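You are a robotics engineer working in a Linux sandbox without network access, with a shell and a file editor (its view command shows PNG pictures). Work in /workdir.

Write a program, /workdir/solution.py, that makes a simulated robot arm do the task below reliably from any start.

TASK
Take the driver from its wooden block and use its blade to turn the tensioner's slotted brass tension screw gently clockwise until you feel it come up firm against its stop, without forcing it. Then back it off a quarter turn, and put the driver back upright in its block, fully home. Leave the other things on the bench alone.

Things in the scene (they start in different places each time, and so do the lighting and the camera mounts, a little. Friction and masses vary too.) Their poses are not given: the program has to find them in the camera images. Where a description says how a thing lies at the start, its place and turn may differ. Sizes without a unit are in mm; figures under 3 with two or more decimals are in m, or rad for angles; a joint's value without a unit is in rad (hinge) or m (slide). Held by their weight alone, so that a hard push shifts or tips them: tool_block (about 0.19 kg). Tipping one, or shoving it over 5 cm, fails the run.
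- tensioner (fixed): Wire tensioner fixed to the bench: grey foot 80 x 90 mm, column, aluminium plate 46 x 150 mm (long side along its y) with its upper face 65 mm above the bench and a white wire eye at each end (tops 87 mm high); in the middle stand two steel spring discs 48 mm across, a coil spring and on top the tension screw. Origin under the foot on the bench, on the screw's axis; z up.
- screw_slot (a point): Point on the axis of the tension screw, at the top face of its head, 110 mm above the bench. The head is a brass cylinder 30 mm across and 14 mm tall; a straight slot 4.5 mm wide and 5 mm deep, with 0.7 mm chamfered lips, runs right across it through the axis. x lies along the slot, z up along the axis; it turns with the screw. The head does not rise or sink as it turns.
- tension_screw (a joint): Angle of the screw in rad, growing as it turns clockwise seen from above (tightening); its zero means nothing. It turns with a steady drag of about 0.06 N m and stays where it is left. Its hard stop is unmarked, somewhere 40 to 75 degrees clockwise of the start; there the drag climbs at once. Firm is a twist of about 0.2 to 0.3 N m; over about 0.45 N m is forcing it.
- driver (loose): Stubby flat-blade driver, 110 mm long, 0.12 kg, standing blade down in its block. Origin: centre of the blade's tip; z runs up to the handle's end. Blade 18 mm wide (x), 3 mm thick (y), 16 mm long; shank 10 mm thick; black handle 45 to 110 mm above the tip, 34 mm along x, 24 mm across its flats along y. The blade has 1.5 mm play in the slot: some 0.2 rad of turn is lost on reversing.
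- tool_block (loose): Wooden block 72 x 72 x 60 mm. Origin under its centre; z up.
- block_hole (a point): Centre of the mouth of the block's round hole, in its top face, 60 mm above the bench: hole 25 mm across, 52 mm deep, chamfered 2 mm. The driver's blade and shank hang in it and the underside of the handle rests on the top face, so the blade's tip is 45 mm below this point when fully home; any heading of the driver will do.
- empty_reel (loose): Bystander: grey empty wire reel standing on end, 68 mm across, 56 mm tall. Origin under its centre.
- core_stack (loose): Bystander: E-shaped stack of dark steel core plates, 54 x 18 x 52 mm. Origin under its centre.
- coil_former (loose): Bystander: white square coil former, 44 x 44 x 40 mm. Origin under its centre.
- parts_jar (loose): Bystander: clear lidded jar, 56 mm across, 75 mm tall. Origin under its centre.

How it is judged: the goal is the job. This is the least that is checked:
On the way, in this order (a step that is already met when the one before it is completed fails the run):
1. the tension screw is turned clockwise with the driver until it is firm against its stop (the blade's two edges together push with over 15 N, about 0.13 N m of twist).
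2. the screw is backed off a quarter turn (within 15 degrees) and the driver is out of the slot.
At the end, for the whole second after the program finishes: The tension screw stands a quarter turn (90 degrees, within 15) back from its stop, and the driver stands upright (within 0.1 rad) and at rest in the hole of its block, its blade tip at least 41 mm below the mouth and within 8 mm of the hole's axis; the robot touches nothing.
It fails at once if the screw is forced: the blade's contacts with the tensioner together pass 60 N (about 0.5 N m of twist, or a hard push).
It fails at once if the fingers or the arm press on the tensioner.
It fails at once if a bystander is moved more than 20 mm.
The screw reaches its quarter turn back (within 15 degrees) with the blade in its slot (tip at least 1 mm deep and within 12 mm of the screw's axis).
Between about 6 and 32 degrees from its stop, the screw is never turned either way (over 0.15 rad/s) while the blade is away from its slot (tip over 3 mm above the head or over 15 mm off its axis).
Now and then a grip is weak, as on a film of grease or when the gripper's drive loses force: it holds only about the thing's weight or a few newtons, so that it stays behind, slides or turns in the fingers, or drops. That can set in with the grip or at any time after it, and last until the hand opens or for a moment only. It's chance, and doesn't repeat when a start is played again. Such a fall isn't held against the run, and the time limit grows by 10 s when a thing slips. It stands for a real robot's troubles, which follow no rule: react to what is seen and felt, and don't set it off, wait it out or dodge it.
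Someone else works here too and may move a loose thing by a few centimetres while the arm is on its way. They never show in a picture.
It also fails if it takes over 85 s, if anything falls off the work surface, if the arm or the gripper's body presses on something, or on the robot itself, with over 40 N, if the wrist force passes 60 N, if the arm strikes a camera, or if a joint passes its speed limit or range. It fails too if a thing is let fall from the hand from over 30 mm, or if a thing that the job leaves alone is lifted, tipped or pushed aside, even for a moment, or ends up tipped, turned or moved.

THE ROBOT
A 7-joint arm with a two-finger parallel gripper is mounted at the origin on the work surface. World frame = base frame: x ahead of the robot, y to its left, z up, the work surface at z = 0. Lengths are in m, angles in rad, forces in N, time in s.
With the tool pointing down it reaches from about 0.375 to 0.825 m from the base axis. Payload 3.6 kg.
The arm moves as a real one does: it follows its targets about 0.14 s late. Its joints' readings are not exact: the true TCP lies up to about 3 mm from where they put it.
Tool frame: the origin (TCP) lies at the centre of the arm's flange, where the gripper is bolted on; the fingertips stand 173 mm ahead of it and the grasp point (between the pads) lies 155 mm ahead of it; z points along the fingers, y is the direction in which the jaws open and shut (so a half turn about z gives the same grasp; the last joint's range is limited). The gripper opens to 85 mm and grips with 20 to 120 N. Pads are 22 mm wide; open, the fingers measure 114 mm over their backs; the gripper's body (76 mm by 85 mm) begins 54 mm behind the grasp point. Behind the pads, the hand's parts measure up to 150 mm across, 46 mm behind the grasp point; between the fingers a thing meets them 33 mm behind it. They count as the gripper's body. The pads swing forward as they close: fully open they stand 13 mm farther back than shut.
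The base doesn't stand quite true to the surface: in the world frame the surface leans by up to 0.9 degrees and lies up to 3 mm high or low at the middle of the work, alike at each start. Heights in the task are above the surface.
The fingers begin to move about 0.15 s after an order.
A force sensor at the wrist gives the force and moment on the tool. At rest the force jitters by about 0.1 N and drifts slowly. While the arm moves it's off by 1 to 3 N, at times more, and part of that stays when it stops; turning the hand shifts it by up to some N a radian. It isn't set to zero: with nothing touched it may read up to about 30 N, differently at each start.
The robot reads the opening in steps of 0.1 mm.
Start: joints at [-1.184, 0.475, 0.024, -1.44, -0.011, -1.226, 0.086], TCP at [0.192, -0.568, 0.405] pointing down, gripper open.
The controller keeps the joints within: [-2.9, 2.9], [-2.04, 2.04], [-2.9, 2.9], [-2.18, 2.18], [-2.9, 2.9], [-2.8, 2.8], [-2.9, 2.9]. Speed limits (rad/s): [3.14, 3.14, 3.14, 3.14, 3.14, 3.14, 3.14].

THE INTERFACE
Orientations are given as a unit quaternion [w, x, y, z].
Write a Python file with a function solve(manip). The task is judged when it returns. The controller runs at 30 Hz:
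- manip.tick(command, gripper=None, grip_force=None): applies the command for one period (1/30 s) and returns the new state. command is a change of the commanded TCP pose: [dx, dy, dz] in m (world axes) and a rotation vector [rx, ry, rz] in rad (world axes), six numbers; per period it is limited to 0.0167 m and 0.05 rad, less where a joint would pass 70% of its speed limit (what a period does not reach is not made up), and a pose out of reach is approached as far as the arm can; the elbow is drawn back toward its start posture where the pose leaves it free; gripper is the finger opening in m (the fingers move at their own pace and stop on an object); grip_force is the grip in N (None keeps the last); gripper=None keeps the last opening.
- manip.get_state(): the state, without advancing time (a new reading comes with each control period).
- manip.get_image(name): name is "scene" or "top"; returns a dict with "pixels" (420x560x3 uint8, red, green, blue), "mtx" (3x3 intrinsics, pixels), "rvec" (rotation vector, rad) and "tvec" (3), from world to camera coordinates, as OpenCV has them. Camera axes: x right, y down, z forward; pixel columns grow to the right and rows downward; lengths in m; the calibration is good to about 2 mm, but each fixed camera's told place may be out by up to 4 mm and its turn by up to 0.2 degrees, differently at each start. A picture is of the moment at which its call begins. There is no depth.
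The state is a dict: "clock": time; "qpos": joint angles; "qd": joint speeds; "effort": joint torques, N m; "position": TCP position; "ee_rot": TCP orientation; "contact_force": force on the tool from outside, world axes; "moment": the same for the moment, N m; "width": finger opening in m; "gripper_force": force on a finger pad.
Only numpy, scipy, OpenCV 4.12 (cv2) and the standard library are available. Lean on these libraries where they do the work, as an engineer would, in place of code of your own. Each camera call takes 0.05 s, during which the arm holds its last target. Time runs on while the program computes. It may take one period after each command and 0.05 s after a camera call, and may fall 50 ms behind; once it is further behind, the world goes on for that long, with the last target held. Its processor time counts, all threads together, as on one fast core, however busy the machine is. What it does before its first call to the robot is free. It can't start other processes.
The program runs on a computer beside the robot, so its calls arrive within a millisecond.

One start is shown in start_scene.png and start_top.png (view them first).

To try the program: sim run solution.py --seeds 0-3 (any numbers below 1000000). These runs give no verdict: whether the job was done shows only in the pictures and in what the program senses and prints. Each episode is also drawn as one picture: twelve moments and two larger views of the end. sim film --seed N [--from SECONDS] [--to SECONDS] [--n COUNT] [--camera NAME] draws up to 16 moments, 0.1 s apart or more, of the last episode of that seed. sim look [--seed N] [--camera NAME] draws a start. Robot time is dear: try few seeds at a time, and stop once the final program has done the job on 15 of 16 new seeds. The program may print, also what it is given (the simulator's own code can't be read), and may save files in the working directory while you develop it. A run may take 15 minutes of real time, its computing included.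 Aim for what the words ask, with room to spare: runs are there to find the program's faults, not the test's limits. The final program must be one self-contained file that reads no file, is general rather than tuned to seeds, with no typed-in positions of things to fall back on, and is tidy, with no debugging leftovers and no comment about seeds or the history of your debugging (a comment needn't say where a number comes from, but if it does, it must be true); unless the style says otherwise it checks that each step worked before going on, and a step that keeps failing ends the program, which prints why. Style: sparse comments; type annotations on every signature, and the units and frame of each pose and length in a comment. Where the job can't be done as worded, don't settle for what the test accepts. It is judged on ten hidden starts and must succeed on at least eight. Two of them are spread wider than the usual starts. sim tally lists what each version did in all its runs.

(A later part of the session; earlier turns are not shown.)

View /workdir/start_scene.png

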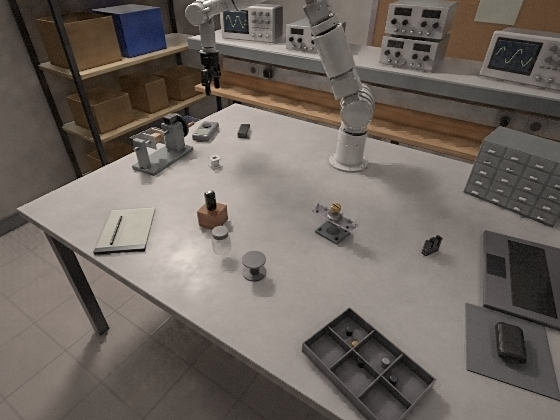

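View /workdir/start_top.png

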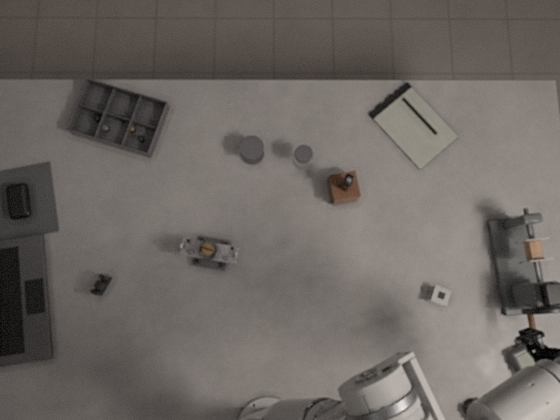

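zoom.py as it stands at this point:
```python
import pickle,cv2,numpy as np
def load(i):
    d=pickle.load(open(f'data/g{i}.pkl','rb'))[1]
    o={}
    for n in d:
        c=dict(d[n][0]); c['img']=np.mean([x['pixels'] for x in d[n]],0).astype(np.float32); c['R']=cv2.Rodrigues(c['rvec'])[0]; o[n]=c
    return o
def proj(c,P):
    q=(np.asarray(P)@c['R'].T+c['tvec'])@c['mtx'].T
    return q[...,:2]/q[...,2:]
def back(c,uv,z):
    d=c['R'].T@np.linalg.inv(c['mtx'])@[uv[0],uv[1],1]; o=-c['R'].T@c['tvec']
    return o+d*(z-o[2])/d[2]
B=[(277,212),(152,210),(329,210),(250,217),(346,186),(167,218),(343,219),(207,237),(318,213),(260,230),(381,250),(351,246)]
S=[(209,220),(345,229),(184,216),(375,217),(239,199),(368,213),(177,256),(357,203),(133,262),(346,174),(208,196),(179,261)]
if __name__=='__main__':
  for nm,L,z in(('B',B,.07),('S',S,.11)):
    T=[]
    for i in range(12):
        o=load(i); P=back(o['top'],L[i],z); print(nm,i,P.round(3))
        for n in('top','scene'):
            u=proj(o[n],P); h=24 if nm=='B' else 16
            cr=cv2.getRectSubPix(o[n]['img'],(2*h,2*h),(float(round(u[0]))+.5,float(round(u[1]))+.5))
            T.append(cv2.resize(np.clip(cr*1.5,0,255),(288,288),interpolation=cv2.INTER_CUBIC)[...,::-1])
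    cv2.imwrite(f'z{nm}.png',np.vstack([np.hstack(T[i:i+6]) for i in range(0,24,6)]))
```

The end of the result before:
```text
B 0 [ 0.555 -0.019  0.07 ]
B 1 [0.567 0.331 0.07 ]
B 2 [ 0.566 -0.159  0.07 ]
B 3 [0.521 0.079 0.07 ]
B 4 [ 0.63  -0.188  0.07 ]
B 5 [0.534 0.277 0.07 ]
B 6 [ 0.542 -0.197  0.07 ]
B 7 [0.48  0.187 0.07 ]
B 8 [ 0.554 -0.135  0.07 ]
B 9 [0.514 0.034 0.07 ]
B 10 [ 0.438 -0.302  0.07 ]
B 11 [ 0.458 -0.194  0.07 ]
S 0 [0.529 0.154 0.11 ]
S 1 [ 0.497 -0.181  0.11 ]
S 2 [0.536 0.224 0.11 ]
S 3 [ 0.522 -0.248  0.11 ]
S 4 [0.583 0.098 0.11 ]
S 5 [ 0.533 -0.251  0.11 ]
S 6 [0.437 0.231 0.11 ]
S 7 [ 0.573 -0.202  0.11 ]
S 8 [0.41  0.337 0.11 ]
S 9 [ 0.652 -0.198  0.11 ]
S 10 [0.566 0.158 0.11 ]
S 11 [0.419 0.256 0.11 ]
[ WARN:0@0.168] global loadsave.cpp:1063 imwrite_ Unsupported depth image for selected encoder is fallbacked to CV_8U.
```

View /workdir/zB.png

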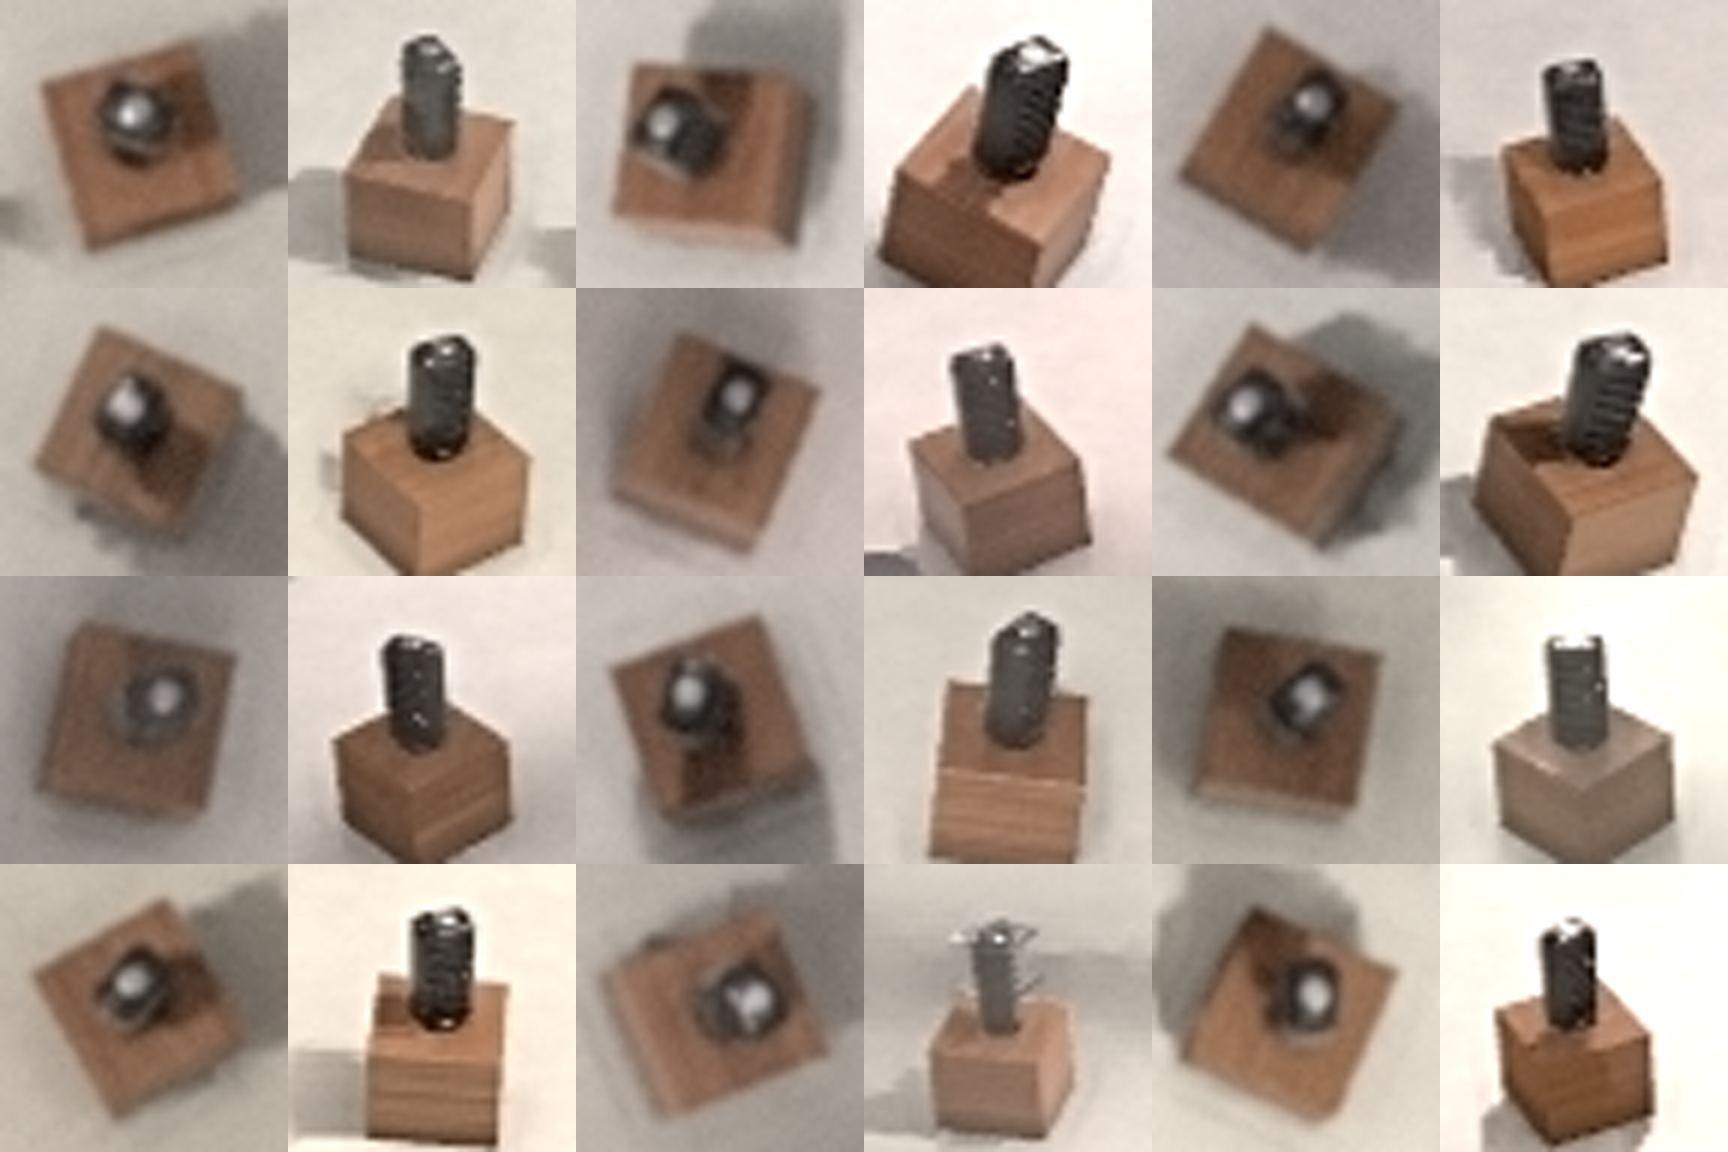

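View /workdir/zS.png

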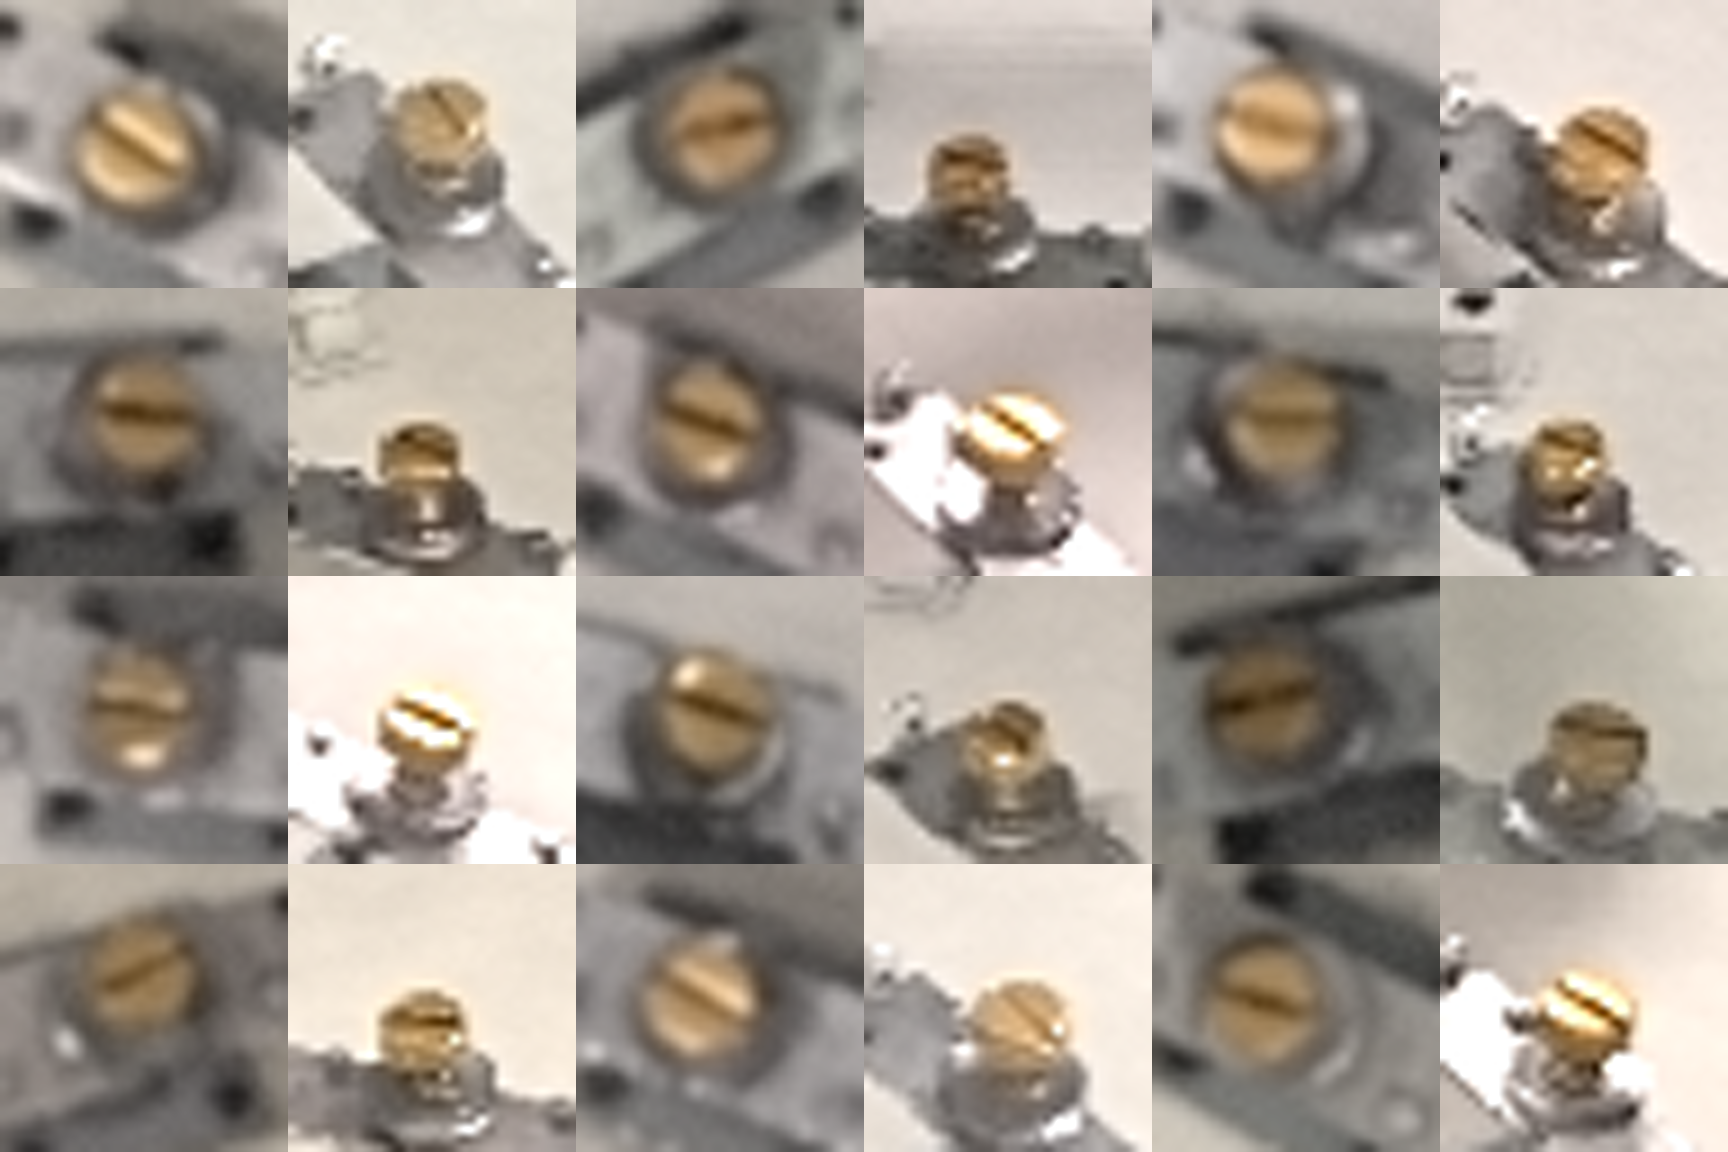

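```bash
cd /workdir; sim look --seed 1; sim look --seed 1 --camera top; ls -la pics; python3 - <<'E'
from zoom import *
T=[]
for i in range(12):
    o=load(i); P=back(o['top'],B[i],.07)
    for n in('top','scene'):
        im=o[n]['img']; m=np.median(im[150:300,150:400].reshape(-1,3),0); im=im/m
        ch=(im[...,0]-im[...,2])/(im.sum(2)+.05)
        u=proj(o[n],P); h=28
        cr=cv2.getRectSubPix(ch.astype(np.float32),(2*h,2*h),(float(round(u[0]))+.5,float(round(u[1]))+.5))
        T.append(cv2.applyColorMap(cv2.resize(np.clip(cr*600,0,255).astype(np.uint8),(280,280),interpolation=cv2.INTER_NEAREST),cv2.COLORMAP_TURBO))
cv2.imwrite(f'zc.png',np.vstack([np.hstack(T[i:i+6]) for i in range(0,24,6)]))
E
```

View /workdir/zc.png

```text
picture: /workdir/pics/look_1.png
picture: /workdir/pics/look_2.png
total 620
drwxr-xr-x 2 agent agent   4096 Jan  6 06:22 .
drwxr-xr-x 4 agent agent   4096 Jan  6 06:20 ..
-rw-r--r-- 1 agent agent 333240 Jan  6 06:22 look_1.png
-rw-r--r-- 1 agent agent 288691 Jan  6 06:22 look_2.png
```

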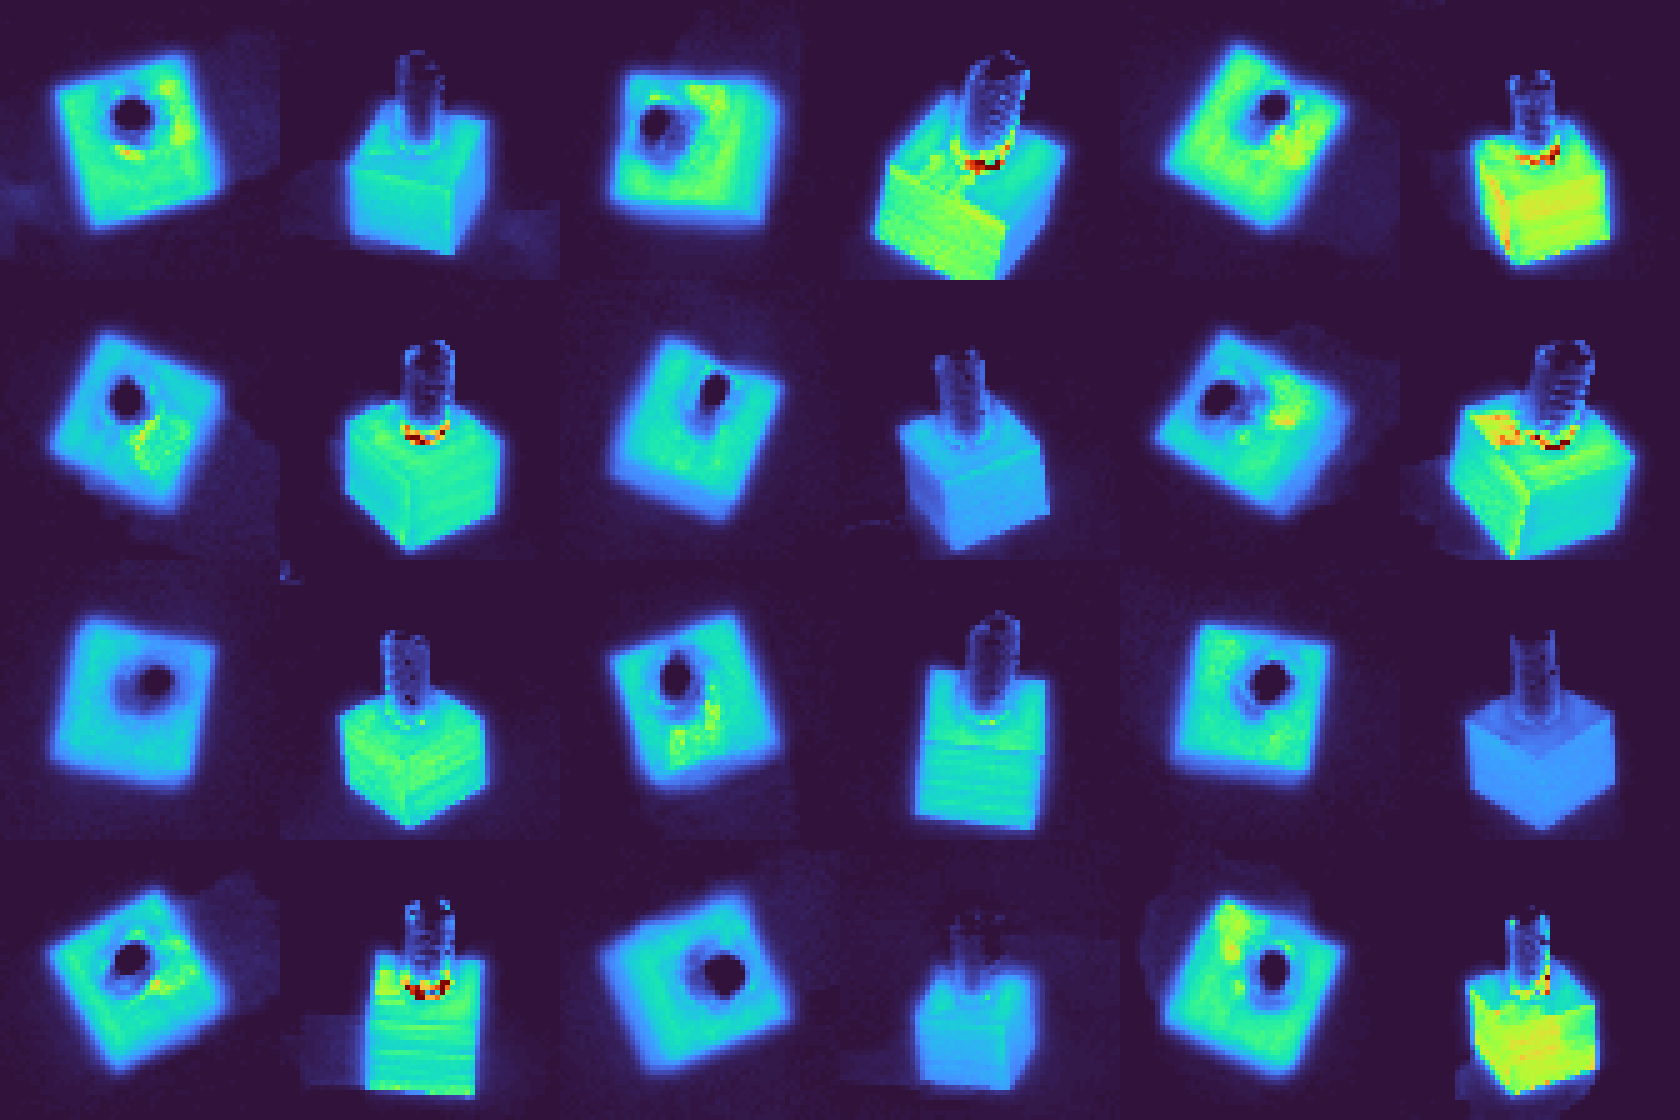

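```bash
cd /workdir; python3 - <<'E'
from zoom import *
T=[]
for i in range(12):
    o=load(i); c=o['top']; P=back(c,B[i],.06)
    g=np.arange(-.03,.03,.0002)
    X,Y=np.meshgrid(-g,-g,indexing='ij')
    uv=proj(c,np.stack([X+P[0],Y+P[1],X*0+.125],-1)).astype(np.float32)
    im=cv2.remap(c['img'][...,1].copy(),uv[...,0],uv[...,1],cv2.INTER_LANCZOS4)
    T.append(cv2.applyColorMap(np.clip(im*1.7,0,255).astype(np.uint8),cv2.COLORMAP_TURBO))
cv2.imwrite(f'zc.png',np.vstack([np.hstack(T[i:i+4]) for i in range(0,12,4)]))
E
```

View /workdir/zc.png

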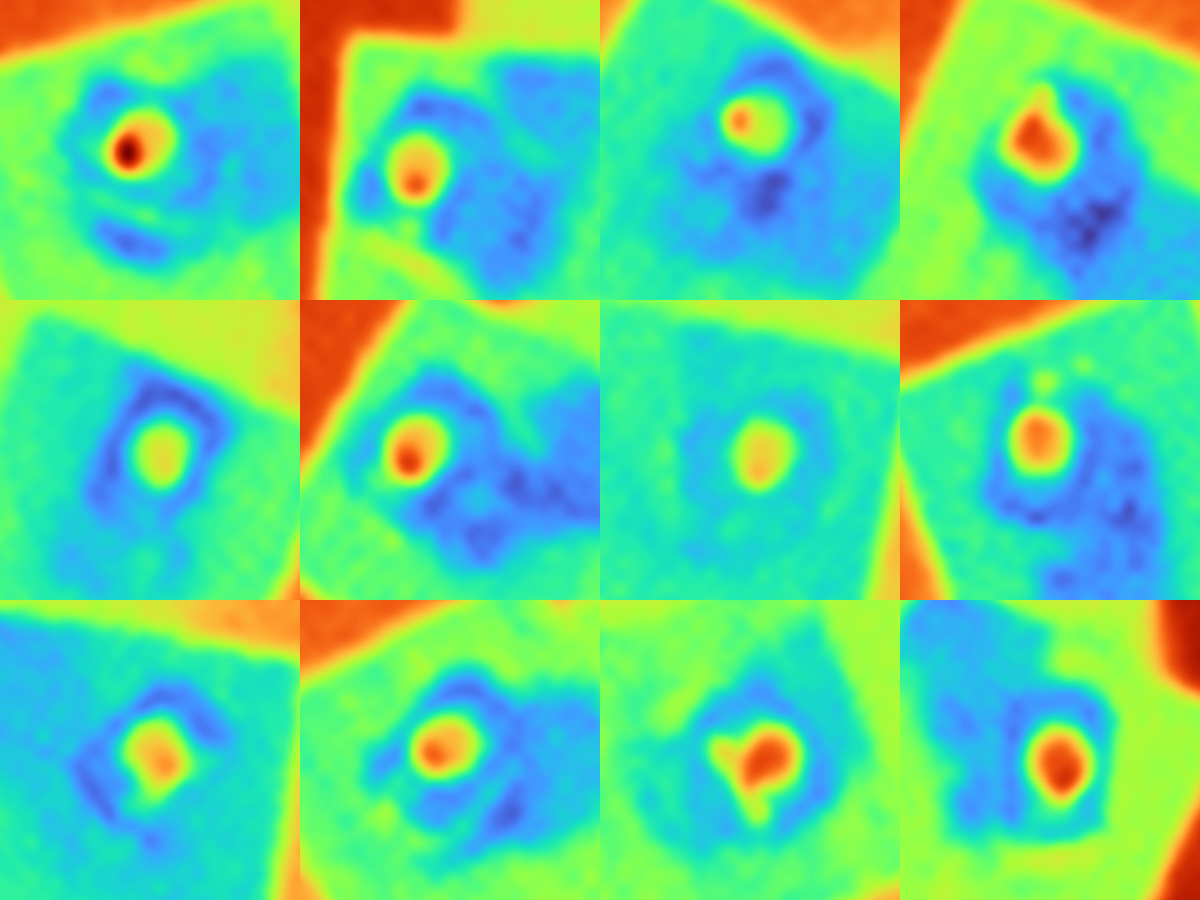

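```bash
cd /workdir; cat > vis.py <<'E'
from __future__ import annotations

from dataclasses import dataclass
from typing import Any, Callable

import cv2
import numpy as np
from scipy.optimize import least_squares
from scipy.spatial.transform import Rotation

Array = np.ndarray

# Sizes in m; heights are above the bench.
BLOCK_SIDE, BLOCK_TOP = 0.072, 0.060
HEAD_RADIUS, HEAD_TOP = 0.015, 0.110
DRIVER_LENGTH, HANDLE_START = 0.110, 0.045
HANDLE_WIDE, HANDLE_FLATS = 0.034, 0.024
BLADE_THICK, BLADE_WIDE = 0.003, 0.018
HOME_TIP = BLOCK_TOP - HANDLE_START
REACH = (0.30, 0.85)  # m from the base axis, where things are looked for


class Failure(Exception):
    """A step that did not work."""


def wrap(angle: float, period: float) -> float:
    return (angle + period / 2) % period - period / 2


def along(heading: float) -> Array:
    """Level unit vector, world frame, at a heading (rad) from x."""
    return np.array([np.cos(heading), np.sin(heading), 0.0])


class View:
    """A white-balanced picture. Points are in m, world frame; pixels are (column, row)."""

    def __init__(self, shots: list[dict[str, Any]]) -> None:
        self.mtx = np.asarray(shots[0]["mtx"], float)
        self.rot = cv2.Rodrigues(np.asarray(shots[0]["rvec"], float))[0]
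        self.eye = -self.rot.T @ np.ravel(shots[0]["tvec"])
        rgb = sum(shot["pixels"].astype(np.float32) for shot in shots)
        rows, cols = rgb.shape[:2]
        bench = rgb[rows // 3:2 * rows // 3:4, cols // 4:3 * cols // 4:4]
        self.rgb = rgb / np.median(bench.reshape(-1, 3), axis=0)
        red, green, blue = cv2.split(self.rgb)
        self.grey = (red + green + blue) / 3
        self.warmth = (red - blue) / (3 * self.grey + 0.05)

    def project(self, points: Array) -> Array:
        image = (points - self.eye) @ (self.mtx @ self.rot).T
        return image[..., :2] / image[..., 2:]

    def lift(self, pixel: Array, height: float) -> Array:
        """Where a pixel's ray meets the level plane at `height`."""
        ray = self.rot.T @ np.linalg.solve(self.mtx, [pixel[0], pixel[1], 1.0])
        return self.eye + ray * (height - self.eye[2]) / ray[2]

    def sample(self, channel: Array, points: Array) -> Array:
        """A channel's values at a 2-D grid of points."""
        pixels = self.project(points).astype(np.float32)
        return cv2.remap(channel, pixels, None, cv2.INTER_CUBIC, borderMode=cv2.BORDER_REPLICATE)

    def window(self, points: Array, margin: int) -> tuple[Array, tuple[Array, Array]]:
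        """The pixels around some points, as coordinates and as an index."""
        corners = self.project(points)
        size = np.array(self.grey.shape[::-1])
        low = np.clip(corners.min(axis=0).astype(int) - margin, 0, size - 1)
        high = np.clip(corners.max(axis=0).astype(int) + margin + 1, 1, size)
        rows, cols = np.mgrid[low[1]:high[1], low[0]:high[0]].reshape(2, -1)
        return np.column_stack([cols, rows]).astype(float), (rows, cols)

    def outside(self, solid: Array, pixels: Array) -> Array:
        """How far (px) pixels lie outside the outline of a convex solid; negative inside."""
        corners = self.project(solid)
        hull = corners[cv2.convexHull(corners.astype(np.float32), returnPoints=False).ravel()]
        edges = np.roll(hull, -1, axis=0) - hull
        normals = edges[:, ::-1] * [1, -1] / (np.linalg.norm(edges, axis=1, keepdims=True) + 1e-9)
        return (normals @ pixels.T - (normals * hull).sum(axis=1)[:, None]).max(axis=0)


def cover(outside: Array, blur: float) -> Array:
    return 0.5 - 0.5 * np.tanh(outside / blur)


def prism(pose: Array, outline: Array, heights: tuple[float, ...]) -> Array:
    """Corners (m, world) of an outline (m) set at a pose (x m, y m, heading rad; world)."""
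    flat = pose[:2] + outline @ np.array([along(pose[2])[:2], along(pose[2] + np.pi / 2)[:2]])
    return np.vstack([np.column_stack([flat, np.full(len(flat), z)]) for z in heights])


def rectangle(length: float, width: float, bevel: float) -> Array:
    """Outline (m) of a centred rectangle with cut corners."""
    corner = np.array([[length / 2, width / 2 - bevel], [length / 2 - bevel, width / 2]])
    return np.unique(np.vstack([corner * [sx, sy] for sx in (1, -1) for sy in (1, -1)]), axis=0)


BLOCK_OUTLINE = rectangle(BLOCK_SIDE, BLOCK_SIDE, 0.0)
HANDLE_OUTLINE = rectangle(HANDLE_WIDE, HANDLE_FLATS, 0.004)


def warm_patches(view: View, height: float) -> list[tuple[Array, float]]:
    """Centre (m, world) and area (m^2) of each wood- or brass-coloured patch within reach."""
    mask = (cv2.GaussianBlur(view.warmth, (0, 0), 1.0) > 0.07).astype(np.uint8)
    _, _, stats, centres = cv2.connectedComponentsWithStats(mask)
    patches = []
    for count, pixel in zip(stats[1:, cv2.CC_STAT_AREA], centres[1:]):
        if count < 25:
            continue
        point = view.lift(pixel, height)
        if REACH[0] < np.hypot(*point[:2]) < REACH[1] and point[0] > 0.15:
            patches.append((point, count * (np.linalg.norm(point - view.eye) / view.mtx[0, 0]) ** 2))
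    return patches


def fit_block(view: View, guess: Array) -> tuple[Array, float]:
    """Block pose (x m, y m, heading rad; world) from its outline near a guess, and the misfit."""
    pixels, index = view.window(prism(guess, BLOCK_OUTLINE, (0.0, BLOCK_TOP)), 8)
    warmth = view.warmth[index]
    wood = np.clip(warmth / np.percentile(warmth[warmth > 0.06], 35), 0, 1) if warmth.max() > 0.06 else 0 * warmth
    column = prism(guess, rectangle(0.044, 0.044, 0.012), (BLOCK_TOP, BLOCK_TOP + 0.1))
    seen = (view.outside(column, pixels) > 0) & ((view.grey[index] > 0.3) | (wood > 0.8))
    pixels, wood = pixels[seen], wood[seen]

    def misfit(p: Array) -> Array:
        return cover(view.outside(prism(p, BLOCK_OUTLINE, (0.0, BLOCK_TOP)), pixels) - p[3], 1.3) - wood

    starts = [np.array([guess[0], guess[1], guess[2] + turn, 0.0]) for turn in np.arange(6) * np.pi / 12]
    start = min(starts, key=lambda p: np.square(misfit(p)).sum())
    fit = least_squares(misfit, start, x_scale=[0.003, 0.003, 0.1, 1.0], loss="soft_l1", f_scale=0.2,
                        ftol=1e-3, max_nfev=15)
    return fit.x[:3], float(np.square(fit.fun).sum() / max(wood.sum(), 1.0))


def find_block(view: View, near: Array | None = None) -> Array:
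    """Block pose (x m, y m, heading rad; world), optionally within 0.12 m of a point."""
    fits = []
    for point, area in warm_patches(view, 0.6 * BLOCK_TOP):
        if 0.002 < area < 0.015 and (near is None or np.linalg.norm(point[:2] - near[:2]) < 0.12):
            pose, _ = fit_block(view, np.array([point[0], point[1], 0.0]))
            fits.append(fit_block(view, pose))
    pose, misfit = min(fits, key=lambda fit: fit[1], default=(None, np.inf))
    if misfit > 0.25:
        raise Failure("the wooden block is not in sight")
    return pose


def handle_misfits(view: View, block: Array, headings: Array) -> Array:
    """How badly the standing handle's outline fits at each heading (rad), in units of the best fit."""
    heights = (BLOCK_TOP + 0.003, HOME_TIP + DRIVER_LENGTH - 0.002)
    column = prism(block, rectangle(0.052, 0.052, 0.015), heights)
    pixels, index = view.window(column, 1)
    cap = prism(block, rectangle(0.02, 0.02, 0.006), (HOME_TIP + DRIVER_LENGTH,))
    keep = (view.outside(column, pixels) < 0) & (view.outside(cap, pixels) > 0)
    pixels, colour = pixels[keep], view.rgb[index][keep]
    wood = cover(view.outside(prism(block, BLOCK_OUTLINE, (0.0, BLOCK_TOP)), pixels), 0.8)
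    feature = np.column_stack([colour.mean(axis=1), 2.0 * (colour[:, 0] - colour[:, 2])])

    def misfit(shift: Array, heading: float) -> Array:
        pose = np.array([*(block[:2] + shift), heading])
        handle = cover(view.outside(prism(pose, HANDLE_OUTLINE, heights), pixels), 0.9)
        parts = np.column_stack([handle, (1 - handle) * wood, (1 - handle) * (1 - wood)])
        return (parts @ np.linalg.solve(parts.T @ parts + 1e-3 * np.eye(3), parts.T @ feature) - feature).ravel()

    costs = np.array([least_squares(misfit, np.zeros(2), args=(heading,), x_scale=0.003, max_nfev=4).cost
                      for heading in headings])
    return costs / costs.min()


def find_screw(top: View, scene: View) -> tuple[Array, float]:
    """Centre of the head's top face (m, world) and the slot's heading (rad)."""
    ring = np.mgrid[-0.02:0.0201:0.001, -0.02:0.0201:0.001].transpose(1, 2, 0)
    radius = np.linalg.norm(ring, axis=2)
    grid = np.dstack([ring, np.zeros_like(radius)])

    def brass(point: Array) -> float:
        return min(np.percentile(view.sample(view.warmth, point + grid)[radius < 0.011], 70) for view in (top, scene))

    points = [point for point, area in warm_patches(top, HEAD_TOP) if 0.0004 < area < 0.0018]
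    centre = max(points, key=brass, default=None)
    if centre is None or brass(centre) < 0.05:
        raise Failure("the brass screw is not in sight")
    for _ in range(3):
        warmth = top.sample(top.warmth, centre + grid)
        weight = np.clip(warmth / np.median(warmth[radius < 0.011]) - 0.3, 0, 0.4) * (radius < 0.02)
        centre = centre + np.tensordot(weight, grid, 2) / weight.sum()
    return centre, slot_heading(top, centre)


def slot_heading(top: View, centre: Array) -> float:
    """Heading (rad, world) of the darkest line across the head at `centre` (m, world)."""
    lengthwise, across = np.meshgrid(np.linspace(-0.011, 0.011, 15), np.arange(-16, 17) * 0.0005)
    headings = np.radians(np.arange(180))
    depths = []
    for heading in headings:
        points = centre + lengthwise[..., None] * along(heading) + across[..., None] * along(heading + np.pi / 2)
        shade = np.log(np.maximum(top.sample(top.grey, points), 0.02)).mean(axis=1)
        depths.append((shade[:-18] + shade[18:] - 2 * shade[9:-9]).max())
    return float(headings[np.argmax(depths)])
E
cat > tv.py <<'E'
from vis import *
import pickle,time
T=[]
for i in range(12):
    d=pickle.load(open(f'data/g{i}.pkl','rb'))[1]
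    t=time.process_time()
    top,sc=View(d['top']),View(d['scene']); t0=time.process_time()
    b=find_block(top); bs=find_block(sc,b); t1=time.process_time()
    H=np.radians(np.arange(-90,90,10))
    a=handle_misfits(top,b,H); c=handle_misfits(sc,bs,H); t2=time.process_time()
    s,h=find_screw(top,sc); t3=time.process_time()
    b1=find_block(View(d['scene'][:1]),b)
    print(i,b.round(4),((bs-b)[:2]*1e3).round(1),round(np.degrees(wrap(bs[2]-b[2],np.pi/2)),1),((b1-bs)[:2]*1e3).round(1),'mis',round(fit_block(top,b)[1],3),round(fit_block(sc,bs)[1],3),'H',np.degrees([H[a.argmin()],H[c.argmin()],H[(a*c).argmin()]]).round(),a.max().round(2),c.max().round(2),s.round(4),round(np.degrees(h)),np.diff([t,t0,t1,t2,t3]).round(2))
    hh=H[(a*c).argmin()]
    for v,bb in((top,b),(sc,bs),(top,None)):
        u=np.round(v.project(np.array([bb[0],bb[1],.07]) if bb is not None else s)).astype(int); h_=24 if bb is not None else 12; k=288/(2*h_)
        cr=cv2.resize(np.clip(v.rgb[u[1]-h_:u[1]+h_,u[0]-h_:u[0]+h_,::-1]*220,0,255).astype(np.uint8),(288,288),interpolation=cv2.INTER_CUBIC)
        f=lambda P:((v.project(P)-u+h_+.5)*k).astype(np.int32)
        if bb is None: cv2.polylines(cr,[f(np.array([s+.015*along(h),s-.015*along(h)]))],0,(0,255,0)); cv2.polylines(cr,[f(np.array([s+.015*along(x) for x in np.linspace(0,6.3,30)]))],0,(0,255,0))
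        else:
            cv2.polylines(cr,[cv2.convexHull(f(prism(bb,BLOCK_OUTLINE,(0,.06))))],1,(0,255,0))
            cv2.polylines(cr,[cv2.convexHull(f(prism(np.r_[bb[:2],hh],HANDLE_OUTLINE,(.123,))))],1,(255,255,0))
        T.append(cr)
cv2.imwrite(f'zc.png',np.vstack([np.hstack(T[i:i+6]) for i in range(0,36,6)]))
E
OMP_NUM_THREADS=1 python3 tv.py
```

View /workdir/zc.png

```text
0 [ 0.5587 -0.0186  0.2806] [-11.6  -3. ] 0.7 [0.1 0. ] mis 0.014 0.01 H [80. 50. 60.] 1.73 2.12 [0.5252 0.154  0.11  ] 56 [0.02 0.04 0.07 0.01]
1 [0.5683 0.3418 1.4531] [ 0.7 -9.3] 1.8 [ 0. -0.] mis 0.01 0.012 H [-30. -20. -20.] 1.53 2.74 [ 0.501  -0.1839  0.11  ] 100 [0.01 0.04 0.07 0.01]
2 [ 0.5725 -0.1614  1.0414] [ 1.2 10.8] 0.6 [-0. -0.] mis 0.011 0.007 H [-50. -50. -50.] 1.14 1.88 [0.5387 0.2284 0.11  ] 77 [0.   0.03 0.07 0.01]
3 [0.5233 0.0817 1.1487] [-1.8  2.3] -0.2 [-0. -0.] mis 0.015 0.007 H [ 40. -60. -10.] 1.27 2.07 [ 0.5234 -0.2496  0.11  ] 86 [0.01 0.04 0.07 0.01]
4 [ 0.6327 -0.1906  1.1661] [2.7 3.9] -1.3 [ 0. -0.] mis 0.019 0.028 H [-20.  70. -40.] 1.78 2.65 [0.5848 0.0993 0.11  ] 71 [0.01 0.04 0.08 0.01]
5 [0.5359 0.2863 1.0274] [-5.7 -3.2] 0.2 [0. 0.] mis 0.018 0.007 H [-70. -20. -70.] 1.55 2.34 [ 0.5356 -0.2499  0.11  ] 87 [0.01 0.04 0.08 0.01]
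6 [ 0.5443 -0.1984  1.3611] [7.8 3.8] 0.5 [ 0. -0.] mis 0.014 0.007 H [-80.  70.  70.] 1.41 3.03 [0.439  0.2312 0.11  ] 81 [0.01 0.04 0.08 0.01]
Traceback (most recent call last):
  File "/workdir/tv.py", line 8, in <module>
    b=find_block(top); bs=find_block(sc,b); t1=time.process_time()
                          ~~~~~~~~~~^^^^^^
  File "/workdir/vis.py", line 145, in find_block
    raise Failure("the wooden block is not in sight")
vis.Failure: the wooden block is not in sight
```

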